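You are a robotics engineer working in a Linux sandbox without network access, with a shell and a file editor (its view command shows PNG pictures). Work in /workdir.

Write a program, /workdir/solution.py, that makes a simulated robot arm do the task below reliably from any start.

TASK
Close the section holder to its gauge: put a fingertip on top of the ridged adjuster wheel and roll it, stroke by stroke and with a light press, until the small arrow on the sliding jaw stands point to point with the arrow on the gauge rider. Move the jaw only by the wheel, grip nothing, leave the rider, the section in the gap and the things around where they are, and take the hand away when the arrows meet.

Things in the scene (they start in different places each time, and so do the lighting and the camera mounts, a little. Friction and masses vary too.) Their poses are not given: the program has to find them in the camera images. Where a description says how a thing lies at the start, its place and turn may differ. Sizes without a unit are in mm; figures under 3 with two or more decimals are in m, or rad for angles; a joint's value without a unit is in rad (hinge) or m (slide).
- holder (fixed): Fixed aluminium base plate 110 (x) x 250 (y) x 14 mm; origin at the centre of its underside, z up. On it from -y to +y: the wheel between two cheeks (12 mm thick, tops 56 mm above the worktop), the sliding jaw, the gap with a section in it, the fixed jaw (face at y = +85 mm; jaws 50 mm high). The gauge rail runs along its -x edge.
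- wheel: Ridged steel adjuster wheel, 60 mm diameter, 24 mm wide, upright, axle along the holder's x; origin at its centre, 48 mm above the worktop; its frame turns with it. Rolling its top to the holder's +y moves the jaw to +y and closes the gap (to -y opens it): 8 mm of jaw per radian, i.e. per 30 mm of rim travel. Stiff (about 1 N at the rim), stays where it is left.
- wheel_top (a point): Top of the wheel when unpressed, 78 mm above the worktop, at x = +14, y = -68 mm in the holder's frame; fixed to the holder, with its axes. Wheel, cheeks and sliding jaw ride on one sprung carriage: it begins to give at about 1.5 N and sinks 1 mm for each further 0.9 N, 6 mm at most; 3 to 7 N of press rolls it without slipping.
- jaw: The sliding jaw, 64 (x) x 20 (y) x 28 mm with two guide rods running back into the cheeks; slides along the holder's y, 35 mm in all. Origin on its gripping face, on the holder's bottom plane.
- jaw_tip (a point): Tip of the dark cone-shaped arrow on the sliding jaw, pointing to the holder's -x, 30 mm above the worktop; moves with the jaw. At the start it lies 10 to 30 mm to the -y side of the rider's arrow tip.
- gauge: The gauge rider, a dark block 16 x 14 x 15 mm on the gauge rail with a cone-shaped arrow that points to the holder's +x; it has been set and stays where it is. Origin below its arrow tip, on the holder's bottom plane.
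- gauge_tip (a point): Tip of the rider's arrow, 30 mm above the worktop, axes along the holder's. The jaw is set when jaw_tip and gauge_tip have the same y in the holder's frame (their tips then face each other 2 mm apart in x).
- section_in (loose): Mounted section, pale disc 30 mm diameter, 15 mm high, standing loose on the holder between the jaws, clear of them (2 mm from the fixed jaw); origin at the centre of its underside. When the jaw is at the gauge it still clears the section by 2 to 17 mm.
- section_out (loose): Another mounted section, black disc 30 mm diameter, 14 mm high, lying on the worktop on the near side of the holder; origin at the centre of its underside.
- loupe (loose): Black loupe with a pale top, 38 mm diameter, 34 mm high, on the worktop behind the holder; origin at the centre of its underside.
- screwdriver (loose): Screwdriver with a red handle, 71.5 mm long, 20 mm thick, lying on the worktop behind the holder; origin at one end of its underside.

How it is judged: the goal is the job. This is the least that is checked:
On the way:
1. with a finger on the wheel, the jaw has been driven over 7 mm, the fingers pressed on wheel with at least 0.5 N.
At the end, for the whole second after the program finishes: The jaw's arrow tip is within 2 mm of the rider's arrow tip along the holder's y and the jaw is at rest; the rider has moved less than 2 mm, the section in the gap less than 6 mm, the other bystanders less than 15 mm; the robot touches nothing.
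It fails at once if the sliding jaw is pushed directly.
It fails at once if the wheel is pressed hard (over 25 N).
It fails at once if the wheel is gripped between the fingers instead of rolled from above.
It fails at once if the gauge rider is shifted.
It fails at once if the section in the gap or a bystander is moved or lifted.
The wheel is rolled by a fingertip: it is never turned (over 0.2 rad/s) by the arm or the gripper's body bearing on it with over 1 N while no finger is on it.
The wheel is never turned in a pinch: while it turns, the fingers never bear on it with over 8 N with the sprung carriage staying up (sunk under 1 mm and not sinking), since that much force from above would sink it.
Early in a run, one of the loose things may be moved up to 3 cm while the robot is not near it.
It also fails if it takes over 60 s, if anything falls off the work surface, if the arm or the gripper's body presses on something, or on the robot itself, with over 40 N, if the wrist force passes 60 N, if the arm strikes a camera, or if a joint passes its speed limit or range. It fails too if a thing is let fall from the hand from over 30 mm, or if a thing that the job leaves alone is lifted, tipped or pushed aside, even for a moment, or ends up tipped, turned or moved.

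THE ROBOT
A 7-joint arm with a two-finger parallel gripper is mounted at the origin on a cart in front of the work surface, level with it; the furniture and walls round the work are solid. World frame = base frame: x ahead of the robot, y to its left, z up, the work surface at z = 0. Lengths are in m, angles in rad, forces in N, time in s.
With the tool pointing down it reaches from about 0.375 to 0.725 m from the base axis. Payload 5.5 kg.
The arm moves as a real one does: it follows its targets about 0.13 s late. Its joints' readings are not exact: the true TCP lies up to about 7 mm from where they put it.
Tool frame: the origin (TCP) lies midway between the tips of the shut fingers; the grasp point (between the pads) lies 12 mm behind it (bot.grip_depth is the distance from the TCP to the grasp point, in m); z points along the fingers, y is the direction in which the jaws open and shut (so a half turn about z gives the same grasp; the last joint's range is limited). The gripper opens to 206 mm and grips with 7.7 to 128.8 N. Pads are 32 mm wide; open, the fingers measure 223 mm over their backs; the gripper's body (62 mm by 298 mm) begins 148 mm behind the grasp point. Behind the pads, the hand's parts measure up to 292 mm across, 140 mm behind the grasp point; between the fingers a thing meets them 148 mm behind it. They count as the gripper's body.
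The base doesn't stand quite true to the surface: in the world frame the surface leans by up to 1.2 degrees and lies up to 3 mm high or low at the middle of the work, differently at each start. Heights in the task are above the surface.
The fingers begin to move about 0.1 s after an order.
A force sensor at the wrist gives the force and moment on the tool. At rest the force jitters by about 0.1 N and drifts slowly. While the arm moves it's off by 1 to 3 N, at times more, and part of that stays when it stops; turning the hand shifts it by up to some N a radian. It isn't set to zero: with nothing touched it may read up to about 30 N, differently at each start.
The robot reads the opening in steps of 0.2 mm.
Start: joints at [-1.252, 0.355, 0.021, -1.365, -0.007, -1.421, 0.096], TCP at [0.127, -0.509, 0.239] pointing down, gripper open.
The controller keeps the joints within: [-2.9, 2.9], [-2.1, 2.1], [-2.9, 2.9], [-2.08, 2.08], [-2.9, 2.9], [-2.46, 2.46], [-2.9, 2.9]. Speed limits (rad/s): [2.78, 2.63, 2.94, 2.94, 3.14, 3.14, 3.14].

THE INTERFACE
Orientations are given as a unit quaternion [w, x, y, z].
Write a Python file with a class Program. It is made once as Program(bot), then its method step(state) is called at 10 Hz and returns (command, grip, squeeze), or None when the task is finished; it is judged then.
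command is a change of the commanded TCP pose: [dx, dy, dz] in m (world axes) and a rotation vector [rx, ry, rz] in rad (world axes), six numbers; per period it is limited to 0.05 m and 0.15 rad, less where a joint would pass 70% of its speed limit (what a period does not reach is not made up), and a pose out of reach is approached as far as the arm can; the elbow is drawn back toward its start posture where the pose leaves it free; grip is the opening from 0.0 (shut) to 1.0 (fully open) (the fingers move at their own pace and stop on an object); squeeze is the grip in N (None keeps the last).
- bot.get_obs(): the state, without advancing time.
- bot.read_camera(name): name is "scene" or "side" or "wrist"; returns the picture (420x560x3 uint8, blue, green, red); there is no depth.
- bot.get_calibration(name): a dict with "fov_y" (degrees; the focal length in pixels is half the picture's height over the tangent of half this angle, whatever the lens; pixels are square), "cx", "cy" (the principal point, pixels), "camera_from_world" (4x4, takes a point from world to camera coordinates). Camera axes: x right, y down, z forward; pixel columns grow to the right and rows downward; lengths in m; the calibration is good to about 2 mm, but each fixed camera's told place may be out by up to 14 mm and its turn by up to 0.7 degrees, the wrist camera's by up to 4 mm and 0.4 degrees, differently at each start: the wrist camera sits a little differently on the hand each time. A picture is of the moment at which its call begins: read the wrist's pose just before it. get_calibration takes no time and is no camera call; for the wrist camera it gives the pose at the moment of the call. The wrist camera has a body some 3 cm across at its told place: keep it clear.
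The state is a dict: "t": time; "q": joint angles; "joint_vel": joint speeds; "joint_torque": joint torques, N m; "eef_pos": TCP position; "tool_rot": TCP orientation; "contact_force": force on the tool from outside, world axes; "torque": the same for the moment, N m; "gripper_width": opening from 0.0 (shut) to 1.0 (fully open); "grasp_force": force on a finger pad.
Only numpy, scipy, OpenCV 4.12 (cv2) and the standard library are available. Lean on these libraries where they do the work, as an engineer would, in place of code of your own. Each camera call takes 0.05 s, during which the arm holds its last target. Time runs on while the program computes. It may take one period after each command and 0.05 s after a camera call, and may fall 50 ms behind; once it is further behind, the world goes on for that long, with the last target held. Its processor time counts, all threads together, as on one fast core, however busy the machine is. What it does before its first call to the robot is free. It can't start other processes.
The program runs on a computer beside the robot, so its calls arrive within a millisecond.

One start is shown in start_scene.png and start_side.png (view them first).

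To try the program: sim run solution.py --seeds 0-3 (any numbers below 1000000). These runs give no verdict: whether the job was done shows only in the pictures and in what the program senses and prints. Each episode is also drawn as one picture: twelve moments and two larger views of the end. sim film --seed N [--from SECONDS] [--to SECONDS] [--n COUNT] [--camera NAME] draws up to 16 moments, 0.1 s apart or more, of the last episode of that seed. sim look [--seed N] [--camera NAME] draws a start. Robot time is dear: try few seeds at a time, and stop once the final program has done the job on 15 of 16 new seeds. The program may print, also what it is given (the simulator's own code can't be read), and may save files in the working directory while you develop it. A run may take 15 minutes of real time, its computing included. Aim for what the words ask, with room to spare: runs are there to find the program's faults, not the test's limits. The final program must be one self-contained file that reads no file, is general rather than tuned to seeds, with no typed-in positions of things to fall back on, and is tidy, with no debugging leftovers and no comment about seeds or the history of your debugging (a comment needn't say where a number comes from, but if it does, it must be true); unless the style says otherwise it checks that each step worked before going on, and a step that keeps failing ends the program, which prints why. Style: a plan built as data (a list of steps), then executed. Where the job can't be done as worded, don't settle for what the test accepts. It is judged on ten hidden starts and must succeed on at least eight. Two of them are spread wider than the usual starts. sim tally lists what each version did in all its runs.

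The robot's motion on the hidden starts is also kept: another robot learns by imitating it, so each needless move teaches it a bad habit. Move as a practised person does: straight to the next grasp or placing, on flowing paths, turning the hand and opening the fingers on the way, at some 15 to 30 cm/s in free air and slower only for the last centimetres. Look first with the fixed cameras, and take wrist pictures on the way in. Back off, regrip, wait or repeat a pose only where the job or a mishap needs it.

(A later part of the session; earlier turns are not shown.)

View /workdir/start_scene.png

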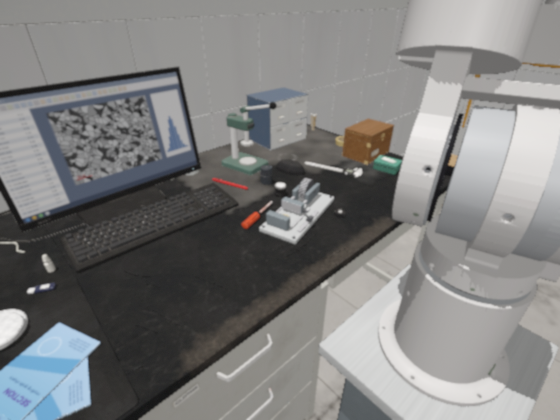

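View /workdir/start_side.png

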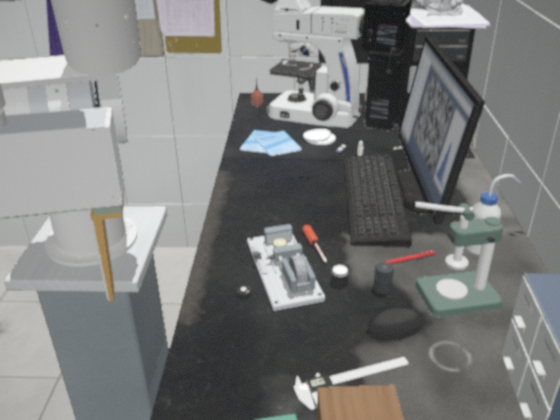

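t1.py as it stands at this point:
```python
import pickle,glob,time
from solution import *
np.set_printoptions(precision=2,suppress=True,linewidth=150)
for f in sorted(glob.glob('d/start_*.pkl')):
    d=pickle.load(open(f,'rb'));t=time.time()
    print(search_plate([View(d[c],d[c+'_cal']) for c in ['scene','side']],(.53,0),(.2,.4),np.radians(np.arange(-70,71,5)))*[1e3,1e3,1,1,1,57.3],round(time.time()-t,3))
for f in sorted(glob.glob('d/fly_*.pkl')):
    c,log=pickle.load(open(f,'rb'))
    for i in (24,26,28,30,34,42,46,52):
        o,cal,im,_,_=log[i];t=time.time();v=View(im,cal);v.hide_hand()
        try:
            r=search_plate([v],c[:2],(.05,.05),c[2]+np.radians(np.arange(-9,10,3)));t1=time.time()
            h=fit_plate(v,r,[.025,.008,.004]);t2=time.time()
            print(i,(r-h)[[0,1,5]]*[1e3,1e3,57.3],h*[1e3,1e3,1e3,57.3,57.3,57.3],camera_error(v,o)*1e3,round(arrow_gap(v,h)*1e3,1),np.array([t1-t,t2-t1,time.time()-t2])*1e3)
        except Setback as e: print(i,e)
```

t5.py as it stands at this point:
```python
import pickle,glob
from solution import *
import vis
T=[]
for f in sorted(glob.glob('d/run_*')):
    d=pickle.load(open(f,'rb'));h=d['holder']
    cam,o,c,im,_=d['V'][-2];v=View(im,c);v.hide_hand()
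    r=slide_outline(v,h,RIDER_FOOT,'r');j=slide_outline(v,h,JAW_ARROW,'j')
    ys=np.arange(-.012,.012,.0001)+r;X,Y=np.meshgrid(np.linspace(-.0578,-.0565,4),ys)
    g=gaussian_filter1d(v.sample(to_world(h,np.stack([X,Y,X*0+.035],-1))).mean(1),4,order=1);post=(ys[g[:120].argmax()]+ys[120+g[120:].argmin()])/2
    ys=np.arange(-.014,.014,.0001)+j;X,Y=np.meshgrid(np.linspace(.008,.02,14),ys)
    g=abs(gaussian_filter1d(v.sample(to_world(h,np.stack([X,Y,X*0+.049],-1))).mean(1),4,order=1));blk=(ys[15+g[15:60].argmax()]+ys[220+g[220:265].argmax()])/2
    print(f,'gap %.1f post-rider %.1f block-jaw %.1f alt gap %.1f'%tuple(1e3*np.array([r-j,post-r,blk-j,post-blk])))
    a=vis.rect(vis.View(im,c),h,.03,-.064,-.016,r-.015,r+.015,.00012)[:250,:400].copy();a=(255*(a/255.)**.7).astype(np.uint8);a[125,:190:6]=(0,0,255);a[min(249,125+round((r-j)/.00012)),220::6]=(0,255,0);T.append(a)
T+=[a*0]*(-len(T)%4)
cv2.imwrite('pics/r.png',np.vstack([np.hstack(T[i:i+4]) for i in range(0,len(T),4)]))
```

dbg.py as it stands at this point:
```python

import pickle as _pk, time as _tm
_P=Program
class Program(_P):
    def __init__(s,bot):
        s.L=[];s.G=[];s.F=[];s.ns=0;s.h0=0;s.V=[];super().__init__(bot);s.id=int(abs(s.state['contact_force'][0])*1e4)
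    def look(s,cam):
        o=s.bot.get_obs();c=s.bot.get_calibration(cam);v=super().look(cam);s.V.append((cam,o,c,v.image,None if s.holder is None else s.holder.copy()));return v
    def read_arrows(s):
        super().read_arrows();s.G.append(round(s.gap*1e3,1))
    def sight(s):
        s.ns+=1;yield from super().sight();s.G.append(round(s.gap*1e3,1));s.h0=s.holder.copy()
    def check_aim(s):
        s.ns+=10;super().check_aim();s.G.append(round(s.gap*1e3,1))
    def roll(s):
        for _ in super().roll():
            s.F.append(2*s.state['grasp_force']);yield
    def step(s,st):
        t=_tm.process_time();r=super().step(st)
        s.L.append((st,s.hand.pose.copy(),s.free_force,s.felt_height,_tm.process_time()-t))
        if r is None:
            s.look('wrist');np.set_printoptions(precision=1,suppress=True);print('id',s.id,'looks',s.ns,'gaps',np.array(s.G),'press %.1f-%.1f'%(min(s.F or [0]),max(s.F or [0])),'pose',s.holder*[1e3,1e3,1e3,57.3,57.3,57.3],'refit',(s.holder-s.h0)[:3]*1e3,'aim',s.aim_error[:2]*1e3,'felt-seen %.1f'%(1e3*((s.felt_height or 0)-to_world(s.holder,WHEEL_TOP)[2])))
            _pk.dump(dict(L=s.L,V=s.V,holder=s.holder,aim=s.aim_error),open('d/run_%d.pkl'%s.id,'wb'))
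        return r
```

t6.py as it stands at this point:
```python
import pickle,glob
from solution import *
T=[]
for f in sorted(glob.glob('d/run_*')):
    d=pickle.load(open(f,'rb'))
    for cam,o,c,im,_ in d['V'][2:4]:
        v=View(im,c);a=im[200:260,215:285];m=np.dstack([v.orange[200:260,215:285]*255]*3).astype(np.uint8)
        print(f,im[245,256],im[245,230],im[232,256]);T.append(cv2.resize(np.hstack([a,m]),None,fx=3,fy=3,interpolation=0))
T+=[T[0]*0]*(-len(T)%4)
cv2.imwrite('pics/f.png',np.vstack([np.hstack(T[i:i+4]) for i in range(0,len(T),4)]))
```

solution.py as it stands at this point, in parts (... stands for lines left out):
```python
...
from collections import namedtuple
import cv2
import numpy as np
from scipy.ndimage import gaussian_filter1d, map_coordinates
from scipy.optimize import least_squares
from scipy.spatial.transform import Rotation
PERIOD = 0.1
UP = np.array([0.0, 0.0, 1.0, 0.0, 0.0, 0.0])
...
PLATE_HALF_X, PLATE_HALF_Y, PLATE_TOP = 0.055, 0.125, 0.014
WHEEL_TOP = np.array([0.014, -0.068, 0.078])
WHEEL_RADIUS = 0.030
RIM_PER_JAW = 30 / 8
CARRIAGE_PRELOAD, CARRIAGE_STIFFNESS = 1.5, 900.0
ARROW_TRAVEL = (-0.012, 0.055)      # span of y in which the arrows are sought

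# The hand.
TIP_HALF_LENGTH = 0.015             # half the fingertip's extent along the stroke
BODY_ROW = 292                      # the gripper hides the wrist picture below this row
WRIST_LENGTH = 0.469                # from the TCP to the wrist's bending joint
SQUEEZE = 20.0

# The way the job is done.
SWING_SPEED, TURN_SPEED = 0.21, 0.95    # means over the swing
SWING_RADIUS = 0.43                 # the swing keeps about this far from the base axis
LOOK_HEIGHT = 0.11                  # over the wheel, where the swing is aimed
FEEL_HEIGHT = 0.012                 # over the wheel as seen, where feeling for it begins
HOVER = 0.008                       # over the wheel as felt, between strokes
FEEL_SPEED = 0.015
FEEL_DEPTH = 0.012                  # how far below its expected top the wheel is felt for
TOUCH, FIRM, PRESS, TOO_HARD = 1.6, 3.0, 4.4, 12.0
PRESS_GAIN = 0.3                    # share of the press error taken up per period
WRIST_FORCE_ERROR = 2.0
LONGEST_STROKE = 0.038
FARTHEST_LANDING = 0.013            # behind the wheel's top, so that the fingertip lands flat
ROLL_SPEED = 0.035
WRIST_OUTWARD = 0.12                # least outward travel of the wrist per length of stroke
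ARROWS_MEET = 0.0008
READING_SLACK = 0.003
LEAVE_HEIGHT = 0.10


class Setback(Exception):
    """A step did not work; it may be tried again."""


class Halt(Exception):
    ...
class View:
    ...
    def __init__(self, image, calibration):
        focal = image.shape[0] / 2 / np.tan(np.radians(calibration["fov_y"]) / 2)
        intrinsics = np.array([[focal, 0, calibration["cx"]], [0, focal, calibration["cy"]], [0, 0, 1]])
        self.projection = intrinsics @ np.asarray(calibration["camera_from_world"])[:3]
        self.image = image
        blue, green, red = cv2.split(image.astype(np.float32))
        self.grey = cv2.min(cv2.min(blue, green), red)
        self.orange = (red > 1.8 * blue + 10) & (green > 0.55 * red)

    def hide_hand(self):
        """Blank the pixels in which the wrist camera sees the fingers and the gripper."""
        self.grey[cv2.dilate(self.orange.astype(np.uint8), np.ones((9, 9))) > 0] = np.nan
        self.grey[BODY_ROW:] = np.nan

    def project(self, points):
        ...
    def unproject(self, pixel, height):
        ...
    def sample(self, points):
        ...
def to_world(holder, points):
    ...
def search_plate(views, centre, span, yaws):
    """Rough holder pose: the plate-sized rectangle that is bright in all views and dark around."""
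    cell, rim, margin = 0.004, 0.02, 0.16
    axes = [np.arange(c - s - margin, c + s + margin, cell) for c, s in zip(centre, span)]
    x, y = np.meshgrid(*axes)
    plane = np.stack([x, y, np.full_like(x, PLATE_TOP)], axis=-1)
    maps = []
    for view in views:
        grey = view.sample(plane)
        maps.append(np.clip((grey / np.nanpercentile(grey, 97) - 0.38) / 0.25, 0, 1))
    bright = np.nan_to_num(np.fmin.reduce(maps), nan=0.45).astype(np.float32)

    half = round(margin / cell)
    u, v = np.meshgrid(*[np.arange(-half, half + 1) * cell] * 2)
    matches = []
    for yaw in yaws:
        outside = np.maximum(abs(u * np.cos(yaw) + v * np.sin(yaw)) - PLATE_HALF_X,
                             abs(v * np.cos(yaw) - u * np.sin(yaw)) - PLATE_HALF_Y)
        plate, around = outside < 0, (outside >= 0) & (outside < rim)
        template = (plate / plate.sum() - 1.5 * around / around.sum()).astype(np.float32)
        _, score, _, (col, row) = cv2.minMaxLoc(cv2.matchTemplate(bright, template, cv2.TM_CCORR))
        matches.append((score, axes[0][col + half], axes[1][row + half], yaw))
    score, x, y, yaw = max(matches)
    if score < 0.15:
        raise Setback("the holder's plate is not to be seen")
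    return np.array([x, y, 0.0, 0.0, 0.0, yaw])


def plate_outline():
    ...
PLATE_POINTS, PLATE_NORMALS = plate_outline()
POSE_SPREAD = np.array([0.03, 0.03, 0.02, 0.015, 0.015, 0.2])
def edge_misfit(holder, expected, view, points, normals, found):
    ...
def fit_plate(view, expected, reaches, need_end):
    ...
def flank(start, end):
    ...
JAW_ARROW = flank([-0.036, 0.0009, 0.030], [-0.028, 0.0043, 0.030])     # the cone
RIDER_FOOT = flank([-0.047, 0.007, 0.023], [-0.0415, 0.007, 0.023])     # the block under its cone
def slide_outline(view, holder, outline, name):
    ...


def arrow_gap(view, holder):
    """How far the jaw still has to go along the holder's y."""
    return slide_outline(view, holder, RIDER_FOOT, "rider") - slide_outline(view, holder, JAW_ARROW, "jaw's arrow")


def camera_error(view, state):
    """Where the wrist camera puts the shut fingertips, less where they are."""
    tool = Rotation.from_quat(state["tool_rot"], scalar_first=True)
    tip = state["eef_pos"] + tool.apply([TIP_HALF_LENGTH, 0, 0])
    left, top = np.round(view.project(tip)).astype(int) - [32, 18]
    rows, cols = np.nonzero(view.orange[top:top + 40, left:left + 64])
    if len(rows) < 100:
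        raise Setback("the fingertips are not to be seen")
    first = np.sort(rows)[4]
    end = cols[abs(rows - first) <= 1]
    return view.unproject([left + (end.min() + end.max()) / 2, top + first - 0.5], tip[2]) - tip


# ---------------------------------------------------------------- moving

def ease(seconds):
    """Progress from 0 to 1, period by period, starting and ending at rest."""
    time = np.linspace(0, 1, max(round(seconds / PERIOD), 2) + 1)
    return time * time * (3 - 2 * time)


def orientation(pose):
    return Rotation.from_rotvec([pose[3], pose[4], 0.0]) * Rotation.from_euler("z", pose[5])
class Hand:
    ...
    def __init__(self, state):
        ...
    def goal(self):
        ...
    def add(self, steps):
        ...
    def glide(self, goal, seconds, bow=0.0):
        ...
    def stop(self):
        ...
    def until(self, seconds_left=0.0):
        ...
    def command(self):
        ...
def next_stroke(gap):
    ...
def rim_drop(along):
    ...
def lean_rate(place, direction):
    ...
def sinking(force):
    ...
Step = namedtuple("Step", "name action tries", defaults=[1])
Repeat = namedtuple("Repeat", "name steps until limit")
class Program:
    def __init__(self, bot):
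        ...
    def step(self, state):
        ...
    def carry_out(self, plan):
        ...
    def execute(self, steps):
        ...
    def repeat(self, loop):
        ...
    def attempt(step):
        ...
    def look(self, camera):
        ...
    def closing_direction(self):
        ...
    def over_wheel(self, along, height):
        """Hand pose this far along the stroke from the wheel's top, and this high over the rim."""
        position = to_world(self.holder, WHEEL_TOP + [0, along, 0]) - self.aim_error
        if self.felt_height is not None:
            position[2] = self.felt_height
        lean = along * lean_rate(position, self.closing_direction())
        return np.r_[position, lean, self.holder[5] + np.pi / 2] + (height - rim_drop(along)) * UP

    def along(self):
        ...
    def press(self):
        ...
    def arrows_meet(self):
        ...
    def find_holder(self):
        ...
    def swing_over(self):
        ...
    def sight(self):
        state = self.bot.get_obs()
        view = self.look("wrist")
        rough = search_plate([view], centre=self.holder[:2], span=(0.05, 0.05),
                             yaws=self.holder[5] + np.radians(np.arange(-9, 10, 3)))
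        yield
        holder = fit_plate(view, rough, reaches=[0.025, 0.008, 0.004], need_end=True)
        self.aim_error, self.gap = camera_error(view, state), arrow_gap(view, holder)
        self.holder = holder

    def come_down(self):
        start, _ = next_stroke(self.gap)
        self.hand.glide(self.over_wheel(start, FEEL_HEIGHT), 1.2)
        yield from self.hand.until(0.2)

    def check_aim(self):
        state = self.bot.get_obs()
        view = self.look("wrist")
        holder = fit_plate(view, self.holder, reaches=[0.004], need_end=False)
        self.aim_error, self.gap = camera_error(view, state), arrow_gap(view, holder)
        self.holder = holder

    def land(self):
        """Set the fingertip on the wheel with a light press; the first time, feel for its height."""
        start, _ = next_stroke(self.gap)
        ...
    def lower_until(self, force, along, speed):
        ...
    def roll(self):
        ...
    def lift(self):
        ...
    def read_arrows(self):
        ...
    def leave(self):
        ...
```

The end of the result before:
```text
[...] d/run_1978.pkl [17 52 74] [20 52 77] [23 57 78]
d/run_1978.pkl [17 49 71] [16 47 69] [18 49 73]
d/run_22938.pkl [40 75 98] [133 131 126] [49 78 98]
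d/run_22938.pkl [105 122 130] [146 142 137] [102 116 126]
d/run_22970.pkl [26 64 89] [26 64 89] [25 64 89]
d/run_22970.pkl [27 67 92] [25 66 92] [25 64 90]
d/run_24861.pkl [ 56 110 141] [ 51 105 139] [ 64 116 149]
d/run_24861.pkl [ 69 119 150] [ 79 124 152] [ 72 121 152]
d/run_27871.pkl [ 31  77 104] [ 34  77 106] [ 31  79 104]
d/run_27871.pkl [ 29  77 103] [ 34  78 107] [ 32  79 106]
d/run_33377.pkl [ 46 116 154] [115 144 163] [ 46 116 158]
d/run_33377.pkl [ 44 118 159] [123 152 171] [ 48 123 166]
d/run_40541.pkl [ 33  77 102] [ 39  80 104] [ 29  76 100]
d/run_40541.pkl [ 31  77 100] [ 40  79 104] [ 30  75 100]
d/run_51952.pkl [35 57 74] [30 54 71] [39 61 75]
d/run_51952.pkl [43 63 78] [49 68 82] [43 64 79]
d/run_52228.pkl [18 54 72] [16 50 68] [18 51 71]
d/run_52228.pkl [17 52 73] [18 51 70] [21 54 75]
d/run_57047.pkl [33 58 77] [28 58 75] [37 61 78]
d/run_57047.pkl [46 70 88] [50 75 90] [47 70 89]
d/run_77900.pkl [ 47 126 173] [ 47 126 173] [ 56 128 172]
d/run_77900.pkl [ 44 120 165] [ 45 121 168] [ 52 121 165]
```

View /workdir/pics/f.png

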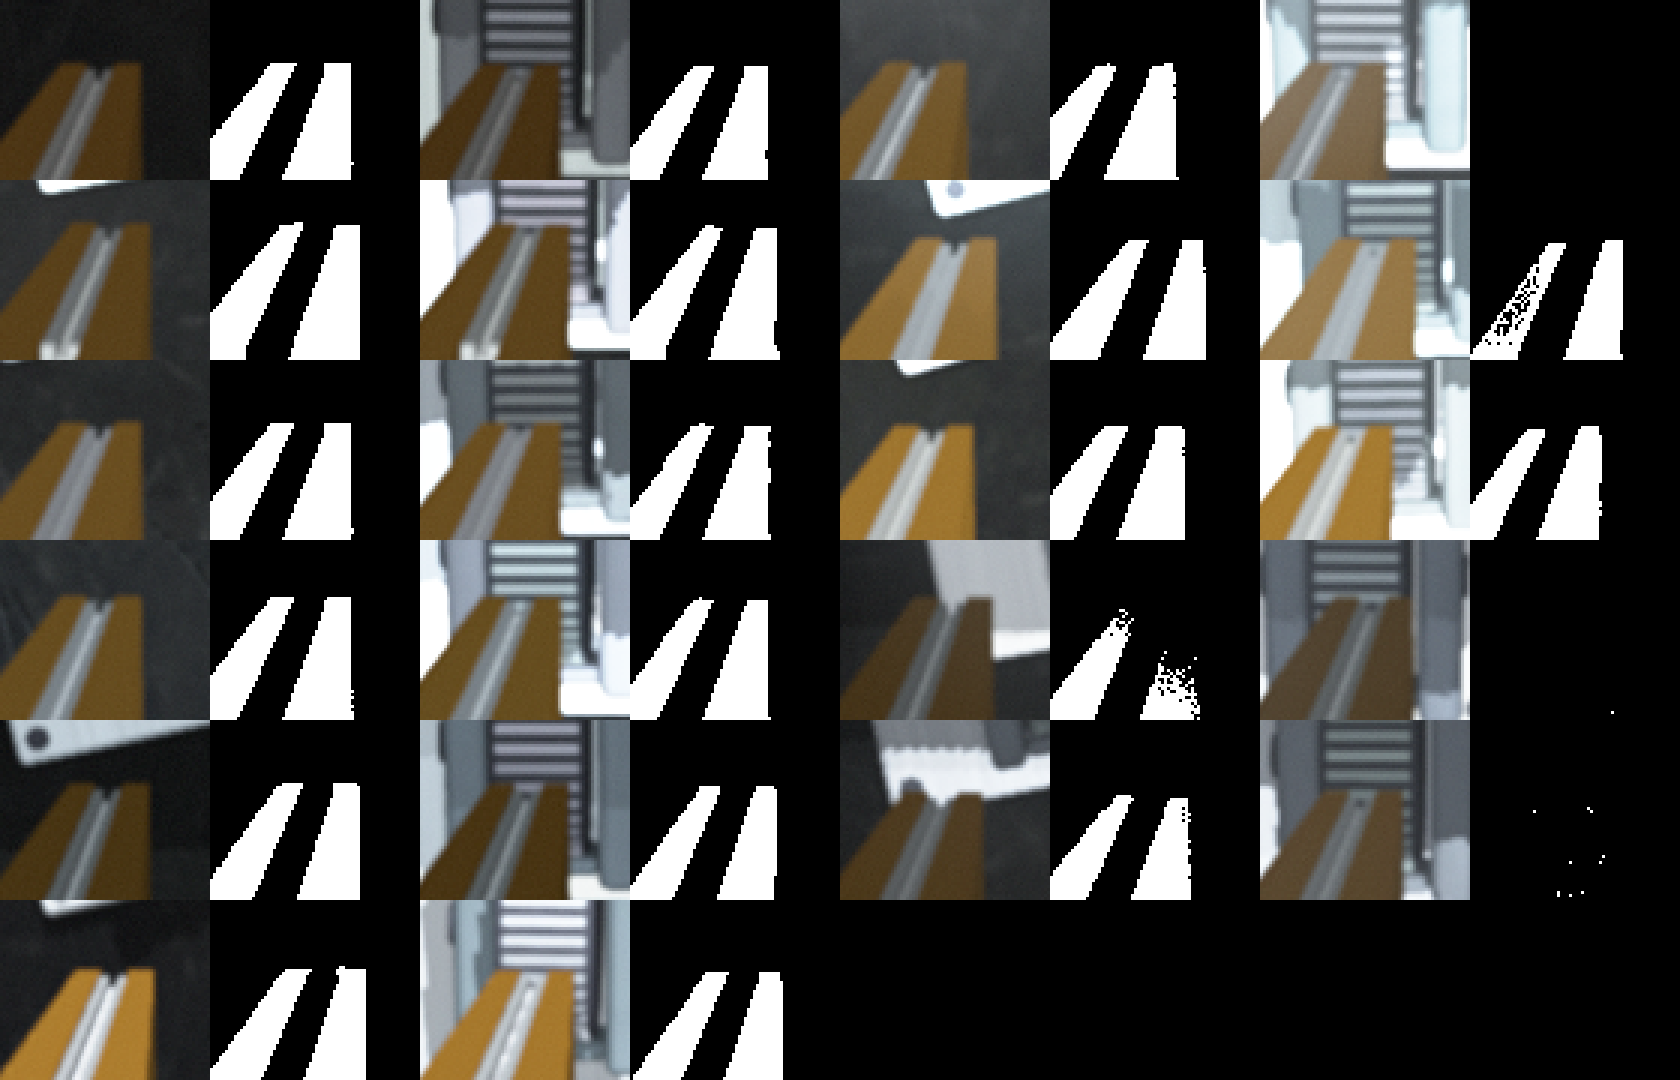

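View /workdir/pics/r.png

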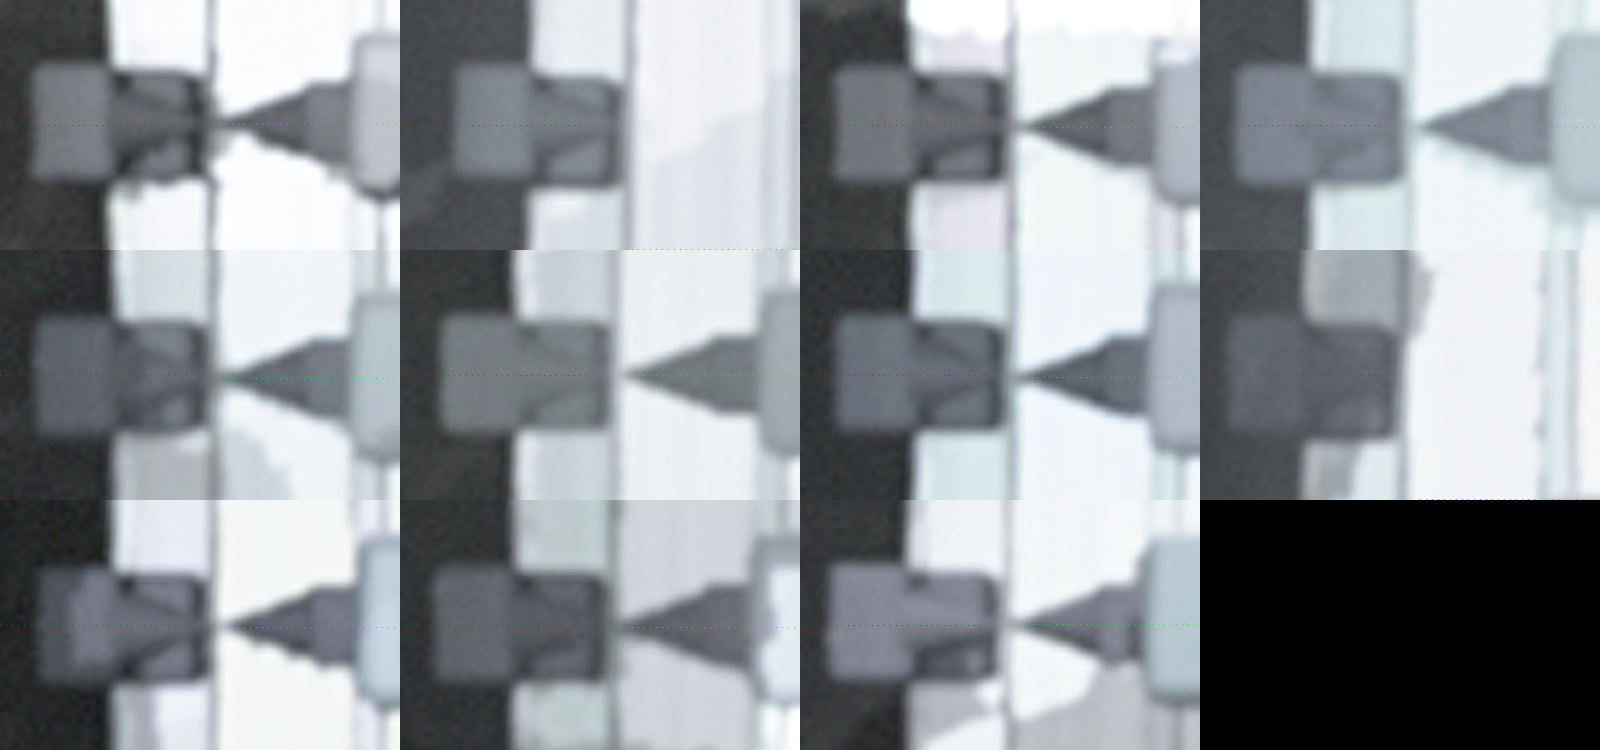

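```bash
cd /workdir; python3 - <<'E'
s=open('solution.py').read()
def rep(a,b):
    global s
    assert s.count(a)==1,a
    s=s.replace(a,b)
rep('''        blue, green, red = cv2.split(image.astype(np.float32))
        self.grey = cv2.min(cv2.min(blue, green), red)
        self.orange = (red > 1.8 * blue + 10) & (green > 0.55 * red)
''','''        blue, green, red = cv2.split(image.astype(np.float32))
        self.grey = cv2.min(cv2.min(blue, green), red)
        self.orange = cv2.min(red, 1.5 * green) - blue
''')
rep("        self.image = image\n","")
rep('''        self.grey[cv2.dilate(self.orange.astype(np.uint8), np.ones((9, 9))) > 0] = np.nan
''','''        cv2.fillConvexPoly(self.grey, FINGER_PIXELS, np.nan)
''')
rep("BODY_ROW = 292                      # the gripper hides the wrist picture below this row\n","BODY_ROW = 286                      # the gripper hides the wrist picture below this row\nFINGER_PIXELS = np.array([[230, 212], [272, 212], [274, 290], [170, 290]], np.int32)    # and these, when shut\n")
a=s.index('def camera_error');b=s.index('# ---------------------------------------------------------------- moving')
s=s[:a]+'''def camera_error(view, state):
    """Where the wrist camera puts the shut fingertips, less where they are."""
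    tool = Rotation.from_quat(state["tool_rot"], scalar_first=True)
    tip = state["eef_pos"] + tool.apply([TIP_HALF_LENGTH, 0, 0])
    left, top = np.round(view.project(tip)).astype(int) - [32, 16]
    window = cv2.GaussianBlur(view.orange[top:top + 44, left:left + 64], (3, 3), 0)
    plain, orange = np.percentile(window, [30, 90])
    count, labels, stats, _ = cv2.connectedComponentsWithStats((window > (plain + orange) / 2).astype(np.uint8))
    fingers = [n for n in range(1, count) if stats[n, cv2.CC_STAT_AREA] > 40 and n in labels[-1]]
    if orange - plain < 10 or not fingers:
        raise Setback("the fingertips are not to be seen")
    rows, cols = np.nonzero(np.isin(labels, fingers))
    first = np.sort(rows)[4]
    end = cols[rows <= first + 2]
    return view.unproject([left + (end.min() + end.max()) / 2, top + first - 0.5], tip[2]) - tip


'''+s[b:]
open('solution.py','w').write(s)
d=open('dbg.py').read()
d=d.replace("o=s.bot.get_obs();c=s.bot.get_calibration(cam);v=super().look(cam);s.V.append((cam,o,c,v.image,None if s.holder is None else s.holder.copy()));return v",
"o=s.bot.get_obs();c=s.bot.get_calibration(cam);v=super().look(cam);s.V.append((cam,o,c,v.image,None if s.holder is None else s.holder.copy()));return v")
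d=d.replace("_P=Program","_P=Program\n_V=View\nclass View(_V):\n    def __init__(s,im,c): s.image=im;super().__init__(im,c)")
open('dbg.py','w').write(d)
E
cat > t7.py <<'E'
import pickle,glob
from solution import *
np.set_printoptions(precision=1,suppress=True,linewidth=150)
T=[]
for f in sorted(glob.glob('d/run_*')):
    d=pickle.load(open(f,'rb'));out=[]
    for cam,o,c,im,_ in d['V'][2:]:
        v=View(im,c);v.hide_hand();e=camera_error(v,o);out.append(Rotation.from_quat(o['tool_rot'],scalar_first=True).inv().apply(e)[:2]*1e3)
    cam,o,c,im,h=d['V'][2];v=View(im,c);v.hide_hand()
    r=search_plate([v],h[:2],(.05,.05),h[5]+np.radians(np.arange(-9,10,3)));g=fit_plate(v,r,[.025,.008,.004],True)
    cam,o,c,im2,_=d['V'][3];v2=View(im2,c);v2.hide_hand();g2=fit_plate(v2,g,[.004],False);k=[1e3]*3+[57.3]*3
    print(f,np.array(out).T.ravel(),'\n   coarse',(h-g)*k,'rough',(r-g)*k,'refit',(g2-g)*k)
    im=im.copy();im[np.isnan(v.grey)]//=2
    for p in v.project(to_world(g,PLATE_POINTS)):cv2.circle(im,tuple(p.round().astype(int).tolist()),1,(0,0,255),-1)
    T.append(im[:310,60:480])
T+=[T[0]*0]*(-len(T)%4)
cv2.imwrite('pics/f.png',np.vstack([np.hstack(T[i:i+4]) for i in range(0,len(T),4)]))
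E
python3 t7.py
```

View /workdir/pics/f.png

```text
d/run_1978.pkl [ 0.   0.  -0.6 -0.6 -0.6  0.1 -0.2 -0.6 -0.3 -0.2] 
   coarse [  0.7 -14.2   1.3   0.1  -0.    1.4] rough [-1.3 -0.2  1.3  0.1 -0.   1.4] refit [-1.  -0.2 -2.1  0.2  0.1 -0.3]
d/run_22938.pkl [ 0.   0.   0.   0.   0.  -3.5 -2.8 -3.1 -3.2 -3.2] 
   coarse [ -4.3 -11.9  -1.9  -2.7  -0.    0.4] rough [-2.3 -5.9 -1.9 -2.7 -0.   0.4] refit [-0.1 -1.1 -4.4 -2.1  0.1 -0.2]
d/run_22970.pkl [4.7 4.  4.7 4.  4.  4.  2.1 2.5 2.5 2.1 2.1 2.1] 
   coarse [-10.9   0.9   4.5  -0.1  -0.    2.3] rough [-0.9 -1.1  4.5 -0.1 -0.  -0.7] refit [-1.2  1.2 -0.8  0.2  0.   0. ]
d/run_24861.pkl [1.4 1.4 1.4 0.7 1.4 0.7 3.4 3.4 3.4 3.4 3.4 3. ] 
   coarse [-16.5   0.3  -0.8  -0.4  -0.1  -1.9] rough [ -2.5 -25.7  -0.8  -0.4  -0.1   1.1] refit [-0.8  1.8 -0.7  0.  -0.9 -0.1]
d/run_27871.pkl [ 0.   0.   0.   0.  -0.6 -0.2  0.1  0.1  0.1 -0.6] 
   coarse [-13.1   0.3  -4.4  -1.9  -0.1  -2.9] rough [ 0.9 -1.7 -4.4 -1.9 -0.1  0.1] refit [-0.3 -0.  -1.5 -0.5 -0.  -0. ]
d/run_33377.pkl [-0.6 -0.6 -0.6 -0.6 -1.3 -1.9 -1.5 -1.5 -1.5 -1.5] 
   coarse [-9.3  8.4  0.6 -0.  -0.1 -2.7] rough [ 0.7 -1.6  0.6 -0.  -0.1  0.3] refit [ 0.2  0.1 -1.5 -0.5 -0.   0.1]
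d/run_40541.pkl [ 1.4  1.4  1.4  1.4  1.4  0.7 -0.2  0.1  0.1 -0.2  0.1 -0.2] 
   coarse [-16.7  -5.1  -1.6  -0.2  -0.   -0.5] rough [ -2.7 -11.1  -1.6  -0.2  -0.   -0.5] refit [-1.1 -0.5 -1.5 -0.3 -0.   0. ]
d/run_51952.pkl [1.4 1.4 1.4 1.4 1.3 2.4 2.7 2.7 2.7 2.7] 
   coarse [-24.2  12.1   2.4  -0.   -0.    1.7] rough [ 1.8 -1.9  2.4 -0.  -0.   1.7] refit [-1.1 -0.  -0.5  0.1  0.1 -0.2]
d/run_52228.pkl [ 0.   0.   0.   0.  -0.6  1.7  1.7  2.1  1.7  1.4] 
   coarse [ 5.9  4.3 -2.5 -0.1  0.   0.3] rough [-0.1 -1.7 -2.5 -0.1  0.   0.3] refit [-0.1  0.4 -0.5  0.1 -0.2 -0.1]
d/run_57047.pkl [-2.  -1.3 -2.  -2.  -2.  -2.  -2.   0.4  0.4  0.1  0.4  0.4  0.4  0.4] 
   coarse [-2.7 17.  -2.4  0.1 -0.   1.7] rough [-0.7 -1.  -2.4  0.1 -0.  -1.3] refit [-0.2  0.4 -0.7 -0.3 -0.  -0. ]
d/run_77900.pkl [-1.3 -2.  -2.  -2.  -2.   2.7  2.7  2.7  2.7  3. ] 
   coarse [-11.5   1.8   5.   -0.5   0.2   0.8] rough [-1.5 -4.2  5.  -0.5  0.2  0.8] refit [ 0.1 -0.4 -3.1 -0.4 -0.  -0.5]
```

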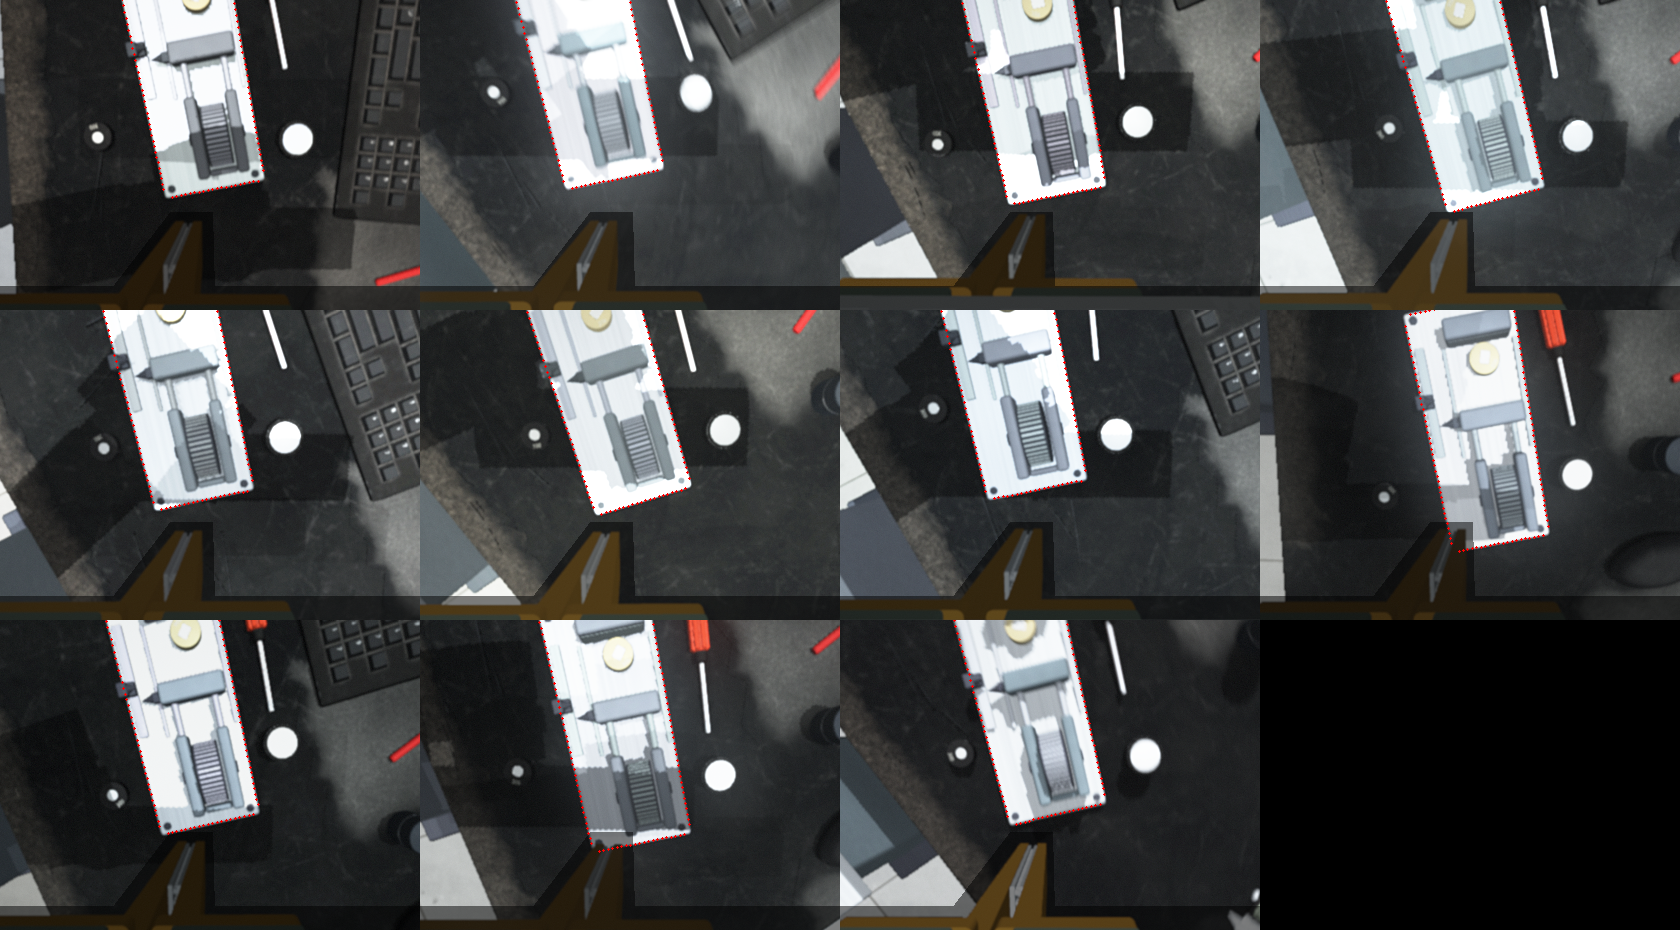

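```bash
cd /workdir; python3 - <<'E'
s=open('solution.py').read()
def rep(a,b):
    global s
    assert s.count(a)==1,a
    s=s.replace(a,b)
rep('''    bright = np.nan_to_num(np.fmin.reduce(maps), nan=0.45).astype(np.float32)
''','''    bright = np.fmin.reduce(maps).astype(np.float32)
    visible, bright = np.isfinite(bright).astype(np.float32), np.nan_to_num(bright)

    def mean_brightness(region):
        weights = (region / region.sum()).astype(np.float32)
        total, share = (cv2.matchTemplate(layer, weights, cv2.TM_CCORR) for layer in (bright, visible))
        return total / np.maximum(share, 0.4)
''')
rep('''        plate, around = outside < 0, (outside >= 0) & (outside < rim)
        template = (plate / plate.sum() - 1.5 * around / around.sum()).astype(np.float32)
        _, score, _, (col, row) = cv2.minMaxLoc(cv2.matchTemplate(bright, template, cv2.TM_CCORR))
''','''        scores = mean_brightness(outside < 0) - 1.5 * mean_brightness((outside >= 0) & (outside < rim))
        _, score, _, (col, row) = cv2.minMaxLoc(scores)
''')
rep("cell, rim, margin = 0.004, 0.02, 0.16","cell, rim, margin = 0.005, 0.02, 0.16")
rep("reaches=[0.025, 0.008, 0.004]","reaches=[0.03, 0.008, 0.004]")
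open('solution.py','w').write(s)
E
sed -i 's/.025,.008/.03,.008/' t7.py t1.py; python3 t7.py | grep coarse; python3 t1.py | cut -c1-130 | head -22
```

```text
   coarse [  0.7 -14.2   1.3   0.1  -0.    1.4] rough [ 0.7  0.8  1.3  0.1 -0.  -1.6] refit [-1.  -0.2 -2.2  0.2  0.1 -0.3]
   coarse [ -4.3 -11.9  -1.8  -2.4  -0.    0.3] rough [ 0.7 -1.9 -1.8 -2.4 -0.   0.3] refit [-0.1 -1.1 -4.4 -1.9  0.1 -0.3]
   coarse [-10.9   0.8   4.4  -0.1  -0.    2.3] rough [-0.9 -4.2  4.4 -0.1 -0.  -0.7] refit [-1.2  1.2 -0.8  0.2  0.   0. ]
   coarse [-16.5   0.3  -0.7  -0.3  -0.1  -1.9] rough [-1.5 -4.7 -0.7 -0.3 -0.1  1.1] refit [-0.8  1.8 -0.7  0.1 -1.  -0.1]
   coarse [-13.1   0.3  -4.3  -1.8  -0.2  -2.9] rough [-3.1 -9.7 -4.3 -1.8 -0.2  0.1] refit [-0.3  0.1 -1.6 -0.6 -0.   0. ]
   coarse [-9.3  8.4  0.7 -0.  -0.1 -2.7] rough [ 0.7 -1.6  0.7 -0.  -0.1  0.3] refit [ 0.2  0.1 -1.4 -0.5 -0.   0.1]
   coarse [-16.7  -5.1  -1.6  -0.2  -0.   -0.5] rough [-1.7 -5.1 -1.6 -0.2 -0.  -0.5] refit [-1.1 -0.5 -1.5 -0.4 -0.   0. ]
   coarse [-24.3  12.1   2.4  -0.   -0.    1.7] rough [ 0.7 -2.9  2.4 -0.  -0.  -1.3] refit [-1.2  0.1 -0.5  0.1  0.1 -0.2]
   coarse [ 5.9  4.3 -2.6 -0.1 -0.   0.3] rough [ 0.9 -0.7 -2.6 -0.1 -0.   0.3] refit [-0.1  0.4 -0.5  0.1 -0.2 -0.1]
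   coarse [-13.3 -73.4  -2.    0.1  -0.    1.7] rough [ -3.3 -28.4  -2.    0.1  -0.    1.7] refit [ 0.1  2.7 -0.8 -0.1 -0.  -0.1]
   coarse [-11.5   1.8   5.   -0.5   0.1   0.8] rough [-1.5 -3.2  5.  -0.5  0.1  0.8] refit [ 0.1 -0.4 -3.2 -0.4 -0.  -0.5]
[480. -55.   0.   0.   0.   0.] 0.081
[470.   5.   0.   0.   0.  20.] 0.077
[465. 125.   0.   0.   0.  15.] 0.073
[455. -15.   0.   0.   0. -15.] 0.063
[475. 190.   0.   0.   0. -15.] 0.061
[480. -20.   0.   0.   0. -20.] 0.077
[465.  15.   0.   0.   0. -15.] 0.077
[ 495. -100.    0.    0.    0.    5.] 0.071
[445. 130.   0.   0.   0.  15.] 0.075
[ 470. -145.    0.    0.    0.   15.] 0.08
[495.  35.   0.   0.   0.  -5.] 0.063
[445. -85.   0.   0.   0. -20.] 0.081
Traceback (most recent call last):
  File "/workdir/t1.py", line 13, in <module>
    h=fit_plate(v,r,[.03,.008,.004]);t2=time.time()
TypeError: fit_plate() missing 1 required positional argument: 'need_end'
```

```bash
cd /workdir; mkdir -p keep; cp d/run_* keep/; cat > t8.py <<'E'
import pickle,glob,sys,types
import numpy as np
src=open('solution.py').read()
np.set_printoptions(precision=0,suppress=True,linewidth=200)
old=[l for l in src.split('\n') if 'maps.append' in l][0]
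for expr in sys.argv[1:]:
    S=types.ModuleType('s');exec(src.replace(old,'        maps.append(%s)'%expr if expr!='-' else old).replace('    if score < ','    SC.append(score)\n    if score < '),S.__dict__);S.SC=[]
    W=[];Fx=[]
    for f in sorted(glob.glob('keep/run_*')):
        d=pickle.load(open(f,'rb'))
        if len(d['V'])<4: continue
        W.append((d['V'][2][3],d['V'][2][2],d['holder']));Fx.append(([S.View(v[3],v[2]) for v in d['V'][:2]],d['holder']))
    for f in sorted(glob.glob('d/fly_*')):
        c,log=pickle.load(open(f,'rb'));v=S.View(log[34][2],log[34][1]);v.hide_hand();h=S.fit_plate(v,np.array([c[0],c[1],0,0,0,c[2]]),[.02,.008,.004],True)
        W+=[(log[i][2],log[i][1],h) for i in (26,28,34)]
    rng=np.random.default_rng(0);E=[];G=[]
    for im,c,h in W:
        v=S.View(im,c);v.hide_hand();e=[];g=[]
        for k in range(4):
            r=S.search_plate([v],h[:2]+rng.uniform(-.03,.03,2),(.05,.05),h[5]+np.radians(rng.uniform(-5,5)+np.arange(-9,10,3)));e.append(np.linalg.norm(r[:2]-h[:2]))
            try:g.append(np.linalg.norm(S.fit_plate(v,r,[.03,.008,.004],True)[:2]-h[:2]))
            except S.Setback:g.append(.999)
        E.append(max(e));G.append(max(g))
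    print(expr,'\n rough',np.array(E)*1e3,'\n fit',np.array(G)*1e3,'min score %.2f'%min(S.SC));S.SC.clear()
    R=np.array([S.search_plate(v,(.53,0),(.2,.4),np.radians(np.arange(-70,71,5)))-h for v,h in Fx])
    print(' fixed',np.linalg.norm(R[:,:2],axis=1)*1e3,abs(R[:,5]).max()*57.3,'min score %.2f'%min(S.SC))
E
python3 t8.py - "np.clip(np.log(grey/np.nanpercentile(grey,25)/1.3)/np.log(2),0,1)" "np.clip(np.log(grey/np.nanpercentile(grey,25)/1.4)/np.log(1.5),0,1)" "np.clip(np.log(grey/np.nanpercentile(grey,25)/1.5)/np.log(2),0,1)" "np.clip(np.log(grey/np.nanpercentile(grey,40)/1.25)/np.log(1.8),0,1)"
```

```text
- 
 rough [ 9.  3.  5.  5.  3.  3.  3.  3. 15. 66.  6.  8.  3.  4. 10.  6.  1.  5. 11.  5.] 
 fit [ 1.  0.  2.  2.  0.  0.  1.  0.  0. 91.  0.  0.  0.  0.  1.  0.  0.  2.  1.  0.] min score 0.70
 fixed [13. 11. 13. 13. 12. 12. 13. 20.  4. 16. 14.] 2.9297550398303716 min score 0.58
np.clip(np.log(grey/np.nanpercentile(grey,25)/1.3)/np.log(2),0,1) 
 rough [ 5.  9.  5. 11.  3.  8.  3.  3.  5.  8.  6. 12.  3.  3.  5.  3.  1.  7. 12.  5.] 
 fit [1. 0. 2. 2. 0. 0. 1. 0. 0. 1. 0. 0. 0. 0. 1. 0. 0. 2. 1. 0.] min score 0.45
 fixed [18. 11. 13. 13. 12. 12. 18. 20.  4. 16.  9.] 2.9297550398303716 min score 0.55
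np.clip(np.log(grey/np.nanpercentile(grey,25)/1.4)/np.log(1.5),0,1) 
 rough [ 5.  9.  4. 12.  3.  8.  3.  7.  5.  8.  6. 12.  3.  3.  5.  3.  1.  7. 12.  5.] 
 fit [1. 0. 2. 2. 0. 0. 1. 0. 0. 1. 0. 0. 0. 0. 1. 0. 0. 2. 1. 0.] min score 0.37
 fixed [18. 11. 13. 14. 12. 15. 18. 20.  4. 16.  9.] 2.9297550398303716 min score 0.60
np.clip(np.log(grey/np.nanpercentile(grey,25)/1.5)/np.log(2),0,1) 
 rough [ 9.  9.  5.  7.  3.  5.  3.  3.  5.  8.  6.  8.  3.  4.  7.  3.  1.  7. 12.  5.] 
 fit [1. 0. 2. 2. 0. 0. 1. 0. 0. 1. 0. 0. 0. 0. 1. 0. 0. 2. 1. 0.] min score 0.69
 fixed [18. 11. 13. 13. 12. 12. 13. 20.  4. 16.  9.] 2.9297550398303716 min score 0.50
np.clip(np.log(grey/np.nanpercentile(grey,40)/1.25)/np.log(1.8),0,1) 
 rough [ 5.  9.  5.  7.  3.  8.  3.  3.  5.  7.  6. 12.  3.  4.  5.  3.  1.  7. 12.  5.] 
 fit [1. 0. 2. 2. 0. 0. 1. 0. 0. 1. 0. 0. 0. 0. 1. 0. 0. 2. 1. 0.] min score 0.68
 fixed [18. 11. 13. 13. 12. 12. 18. 20.  4. 16.  9.] 2.9297550398303716 min score 0.57
```

```bash
cd /workdir; python3 - <<'E'
s=open('solution.py').read()
def rep(a,b):
    global s
    assert s.count(a)==1,a
    s=s.replace(a,b)
rep('''        maps.append(np.clip((grey / np.nanpercentile(grey, 97) - 0.38) / 0.25, 0, 1))
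''','''        bench = np.nanpercentile(grey, 25)
        maps.append(np.log2(np.clip(grey / bench / 1.5, 1, 2)))     # saturates even on shadowed metal
''')
rep("if score < 0.15:","if score < 0.2:")
rep('''    """Where the wrist camera puts the shut fingertips, less where they are."""''','''    """Where the wrist camera puts the shut fingertips, less where they are: across and along the stroke."""''')
rep('''    return view.unproject([left + (end.min() + end.max()) / 2, top + first - 0.5], tip[2]) - tip
''','''    seen = view.unproject([left + (end.min() + end.max()) / 2, top + first - 0.5], tip[2])
    along, across, _ = tool.inv().apply(seen - tip)
    return np.array([across, along, 0.0])
''')
rep("WHEEL_TOP + [0, along, 0]) - self.aim_error","WHEEL_TOP + [0, along, 0] - self.aim_error)")
rep('''need_end=True)
''','''need_end=True)
        if np.linalg.norm(holder[:2] - self.holder[:2]) > CAMERAS_AGREE:
            raise Setback("the wrist camera and the fixed cameras disagree")
''')
rep("READING_SLACK = 0.003\n","CAMERAS_AGREE = 0.05\nREADING_SLACK = 0.003\n")
rep('''    def check_aim(self):
        state = self.bot.get_obs()
        view = self.look("wrist")
        holder = fit_plate(view, self.holder, reaches=[0.004], need_end=False)
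        self.aim_error, self.gap = camera_error(view, state), arrow_gap(view, holder)
        self.holder = holder
''','''    def check_aim(self):
        view = self.look("wrist")
        holder = fit_plate(view, self.holder, reaches=[0.006, 0.004], need_end=False)
        self.holder, self.gap = holder, arrow_gap(view, holder)
''')
rep('''        self.aim_error, self.gap = camera_error(view, state), arrow_gap(view, holder)
        self.holder = holder
''','''        self.holder, self.aim_error, self.gap = holder, camera_error(view, state), arrow_gap(view, holder)
''')
open('solution.py','w').write(s)
E
sed -i 's/w=to_world(h,WHEEL_TOP)-d\[.aim.\]/w=to_world(h,WHEEL_TOP-d["aim"])/' p.py q.py
rm d/run_*; cat solution.py dbg.py > dev.py; sim run dev.py --seeds 14-21 | grep -v -E 'drawn|printed'; sim run dev.py --seeds 9 | grep -v -E 'drawn|printed'; python3 t5.py
```

View /workdir/pics/r.png

```text
seed 14: ran (13.7 s)
  peaks (forces smoothed over 0.04 s; joint_speed as a share of its limit): {'wrist_N': 7.73, 'joint_speed': 0.26}
    Done: the arrows are 0.1 mm apart along the rail.
    id 64346 looks 11 gaps [26.  25.9 17.4  8.7  0.1] press 3.1-5.7 pose [513.  -52.4  -2.1  -0.3  -0.   16.8] refit [-0.   0.2 -1.4] aim [ 1.1 -0.6] felt-seen 3.5
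seed 15: ran (14.4 s)
  peaks (forces smoothed over 0.04 s; joint_speed as a share of its limit): {'wrist_N': 7.51, 'joint_speed': 0.18}
    Done: the arrows are 0.2 mm apart along the rail.
    id 22938 looks 11 gaps [26.1 27.  18.6  9.4 -0.2] press 3.0-5.7 pose [498.3  74.9  -2.4   0.4  -0.  -20.6] refit [ 0.  -1.  -4.1] aim [-3.5  0. ] felt-seen 2.1
seed 16: ran (10.85 s)
  peaks (forces smoothed over 0.04 s; joint_speed as a share of its limit): {'wrist_N': 6.48, 'joint_speed': 0.26}
    Done: the arrows are 0.0 mm apart along the rail.
    id 57047 looks 11 gaps [14.8 15.   7.8  0. ] press 3.1-5.2 pose [ 472.5 -100.6    1.7   -0.3    0.    -6.7] refit [-0.1  0.5 -0.4] aim [ 0.4 -2. ] felt-seen 2.9
seed 17: ran (10.65 s)
  peaks (forces smoothed over 0.04 s; joint_speed as a share of its limit): {'wrist_N': 7.42, 'joint_speed': 0.19}
    Done: the arrows are 0.2 mm apart along the rail.
    id 130665 looks 11 gaps [11.6 11.5  5.6  0.2] press 3.3-5.5 pose [473.4 170.9   3.1   1.   -0.1  -4.4] refit [-1.5  0.3 -0.8] aim [0.5 2.7] felt-seen 0.9
seed 18: ran (13.2 s)
  peaks (forces smoothed over 0.04 s; joint_speed as a share of its limit): {'wrist_N': 7.46, 'joint_speed': 0.2}
    Done: the arrows are 0.1 mm apart along the rail.
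    id 55569 looks 11 gaps [24.  24.2 16.1  8.8 -0.1] press 3.1-5.7 pose [456.1 139.7   1.4   0.8  -0.  -19. ] refit [ 0.1 -1.1 -3. ] aim [ 1.4 -1.3] felt-seen 1.6
seed 19: ran (11.25 s)
  peaks (forces smoothed over 0.04 s; joint_speed as a share of its limit): {'wrist_N': 7.63, 'joint_speed': 0.19}
    Done: the arrows are 0.5 mm apart along the rail.
    id 42114 looks 11 gaps [16.5 17.1  8.6  0.5] press 3.1-5.7 pose [471.  165.8  -0.8   0.8  -0.1 -20.1] refit [-0.6 -1.5 -4.5] aim [0.1 0.7] felt-seen 2.8
seed 20: ran (13.0 s)
  peaks (forces smoothed over 0.04 s; joint_speed as a share of its limit): {'wrist_N': 7.16, 'joint_speed': 0.27}
    Done: the arrows are 0.0 mm apart along the rail.
    id 110995 looks 11 gaps [21.9 22.1 14.7  7.3  0. ] press 3.5-5.7 pose [481.3 -39.6  -0.1  -0.6  -0.1   1.4] refit [-0.1  0.9 -2.1] aim [0.8 0. ] felt-seen 1.8
seed 21: ran (11.75 s)
  peaks (forces smoothed over 0.04 s; joint_speed as a share of its limit): {'wrist_N': 6.93, 'joint_speed': 0.3}
    Done: the arrows are 0.3 mm apart along the rail.
    id 63919 looks 11 gaps [20.3 20.3 10.3 -0.3] press 3.0-5.5 pose [ 506.7 -147.6    1.1   -0.9    0.1   12.4] refit [-1.3  0.7 -0.9] aim [1.4 2. ] felt-seen 0.6
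8 run
seed 9: ran (13.5 s)
  peaks (forces smoothed over 0.04 s; joint_speed as a share of its limit): {'wrist_N': 7.52, 'joint_speed': 0.3}
    Done: the arrows are 0.4 mm apart along the rail.
    id 51952 looks 11 gaps [25.8 25.8 17.   8.6  0.4] press 3.4-5.5 pose [ 489.  -147.9   -2.8    0.2   -0.    13. ] refit [-1.2 -0.1 -1. ] aim [2.4 1.4] felt-seen 3.1
1 run
d/run_110995.pkl gap 0.0 post-rider -0.4 block-jaw -1.4 alt gap 1.0
d/run_130665.pkl gap 0.2 post-rider -0.4 block-jaw -0.6 alt gap 0.4
d/run_22938.pkl gap -0.2 post-rider 0.0 block-jaw -0.4 alt gap 0.2
d/run_42114.pkl gap 0.5 post-rider 0.0 block-jaw -0.3 alt gap 0.8
d/run_51952.pkl gap 0.4 post-rider -0.2 block-jaw -0.4 alt gap 0.6
d/run_55569.pkl gap -0.1 post-rider -0.1 block-jaw 0.0 alt gap -0.2
d/run_57047.pkl gap 0.0 post-rider -0.2 block-jaw -0.1 alt gap -0.1
d/run_63919.pkl gap -0.3 post-rider 0.0 block-jaw -0.3 alt gap 0.0
d/run_64346.pkl gap 0.1 post-rider -0.1 block-jaw -0.6 alt gap 0.6
```

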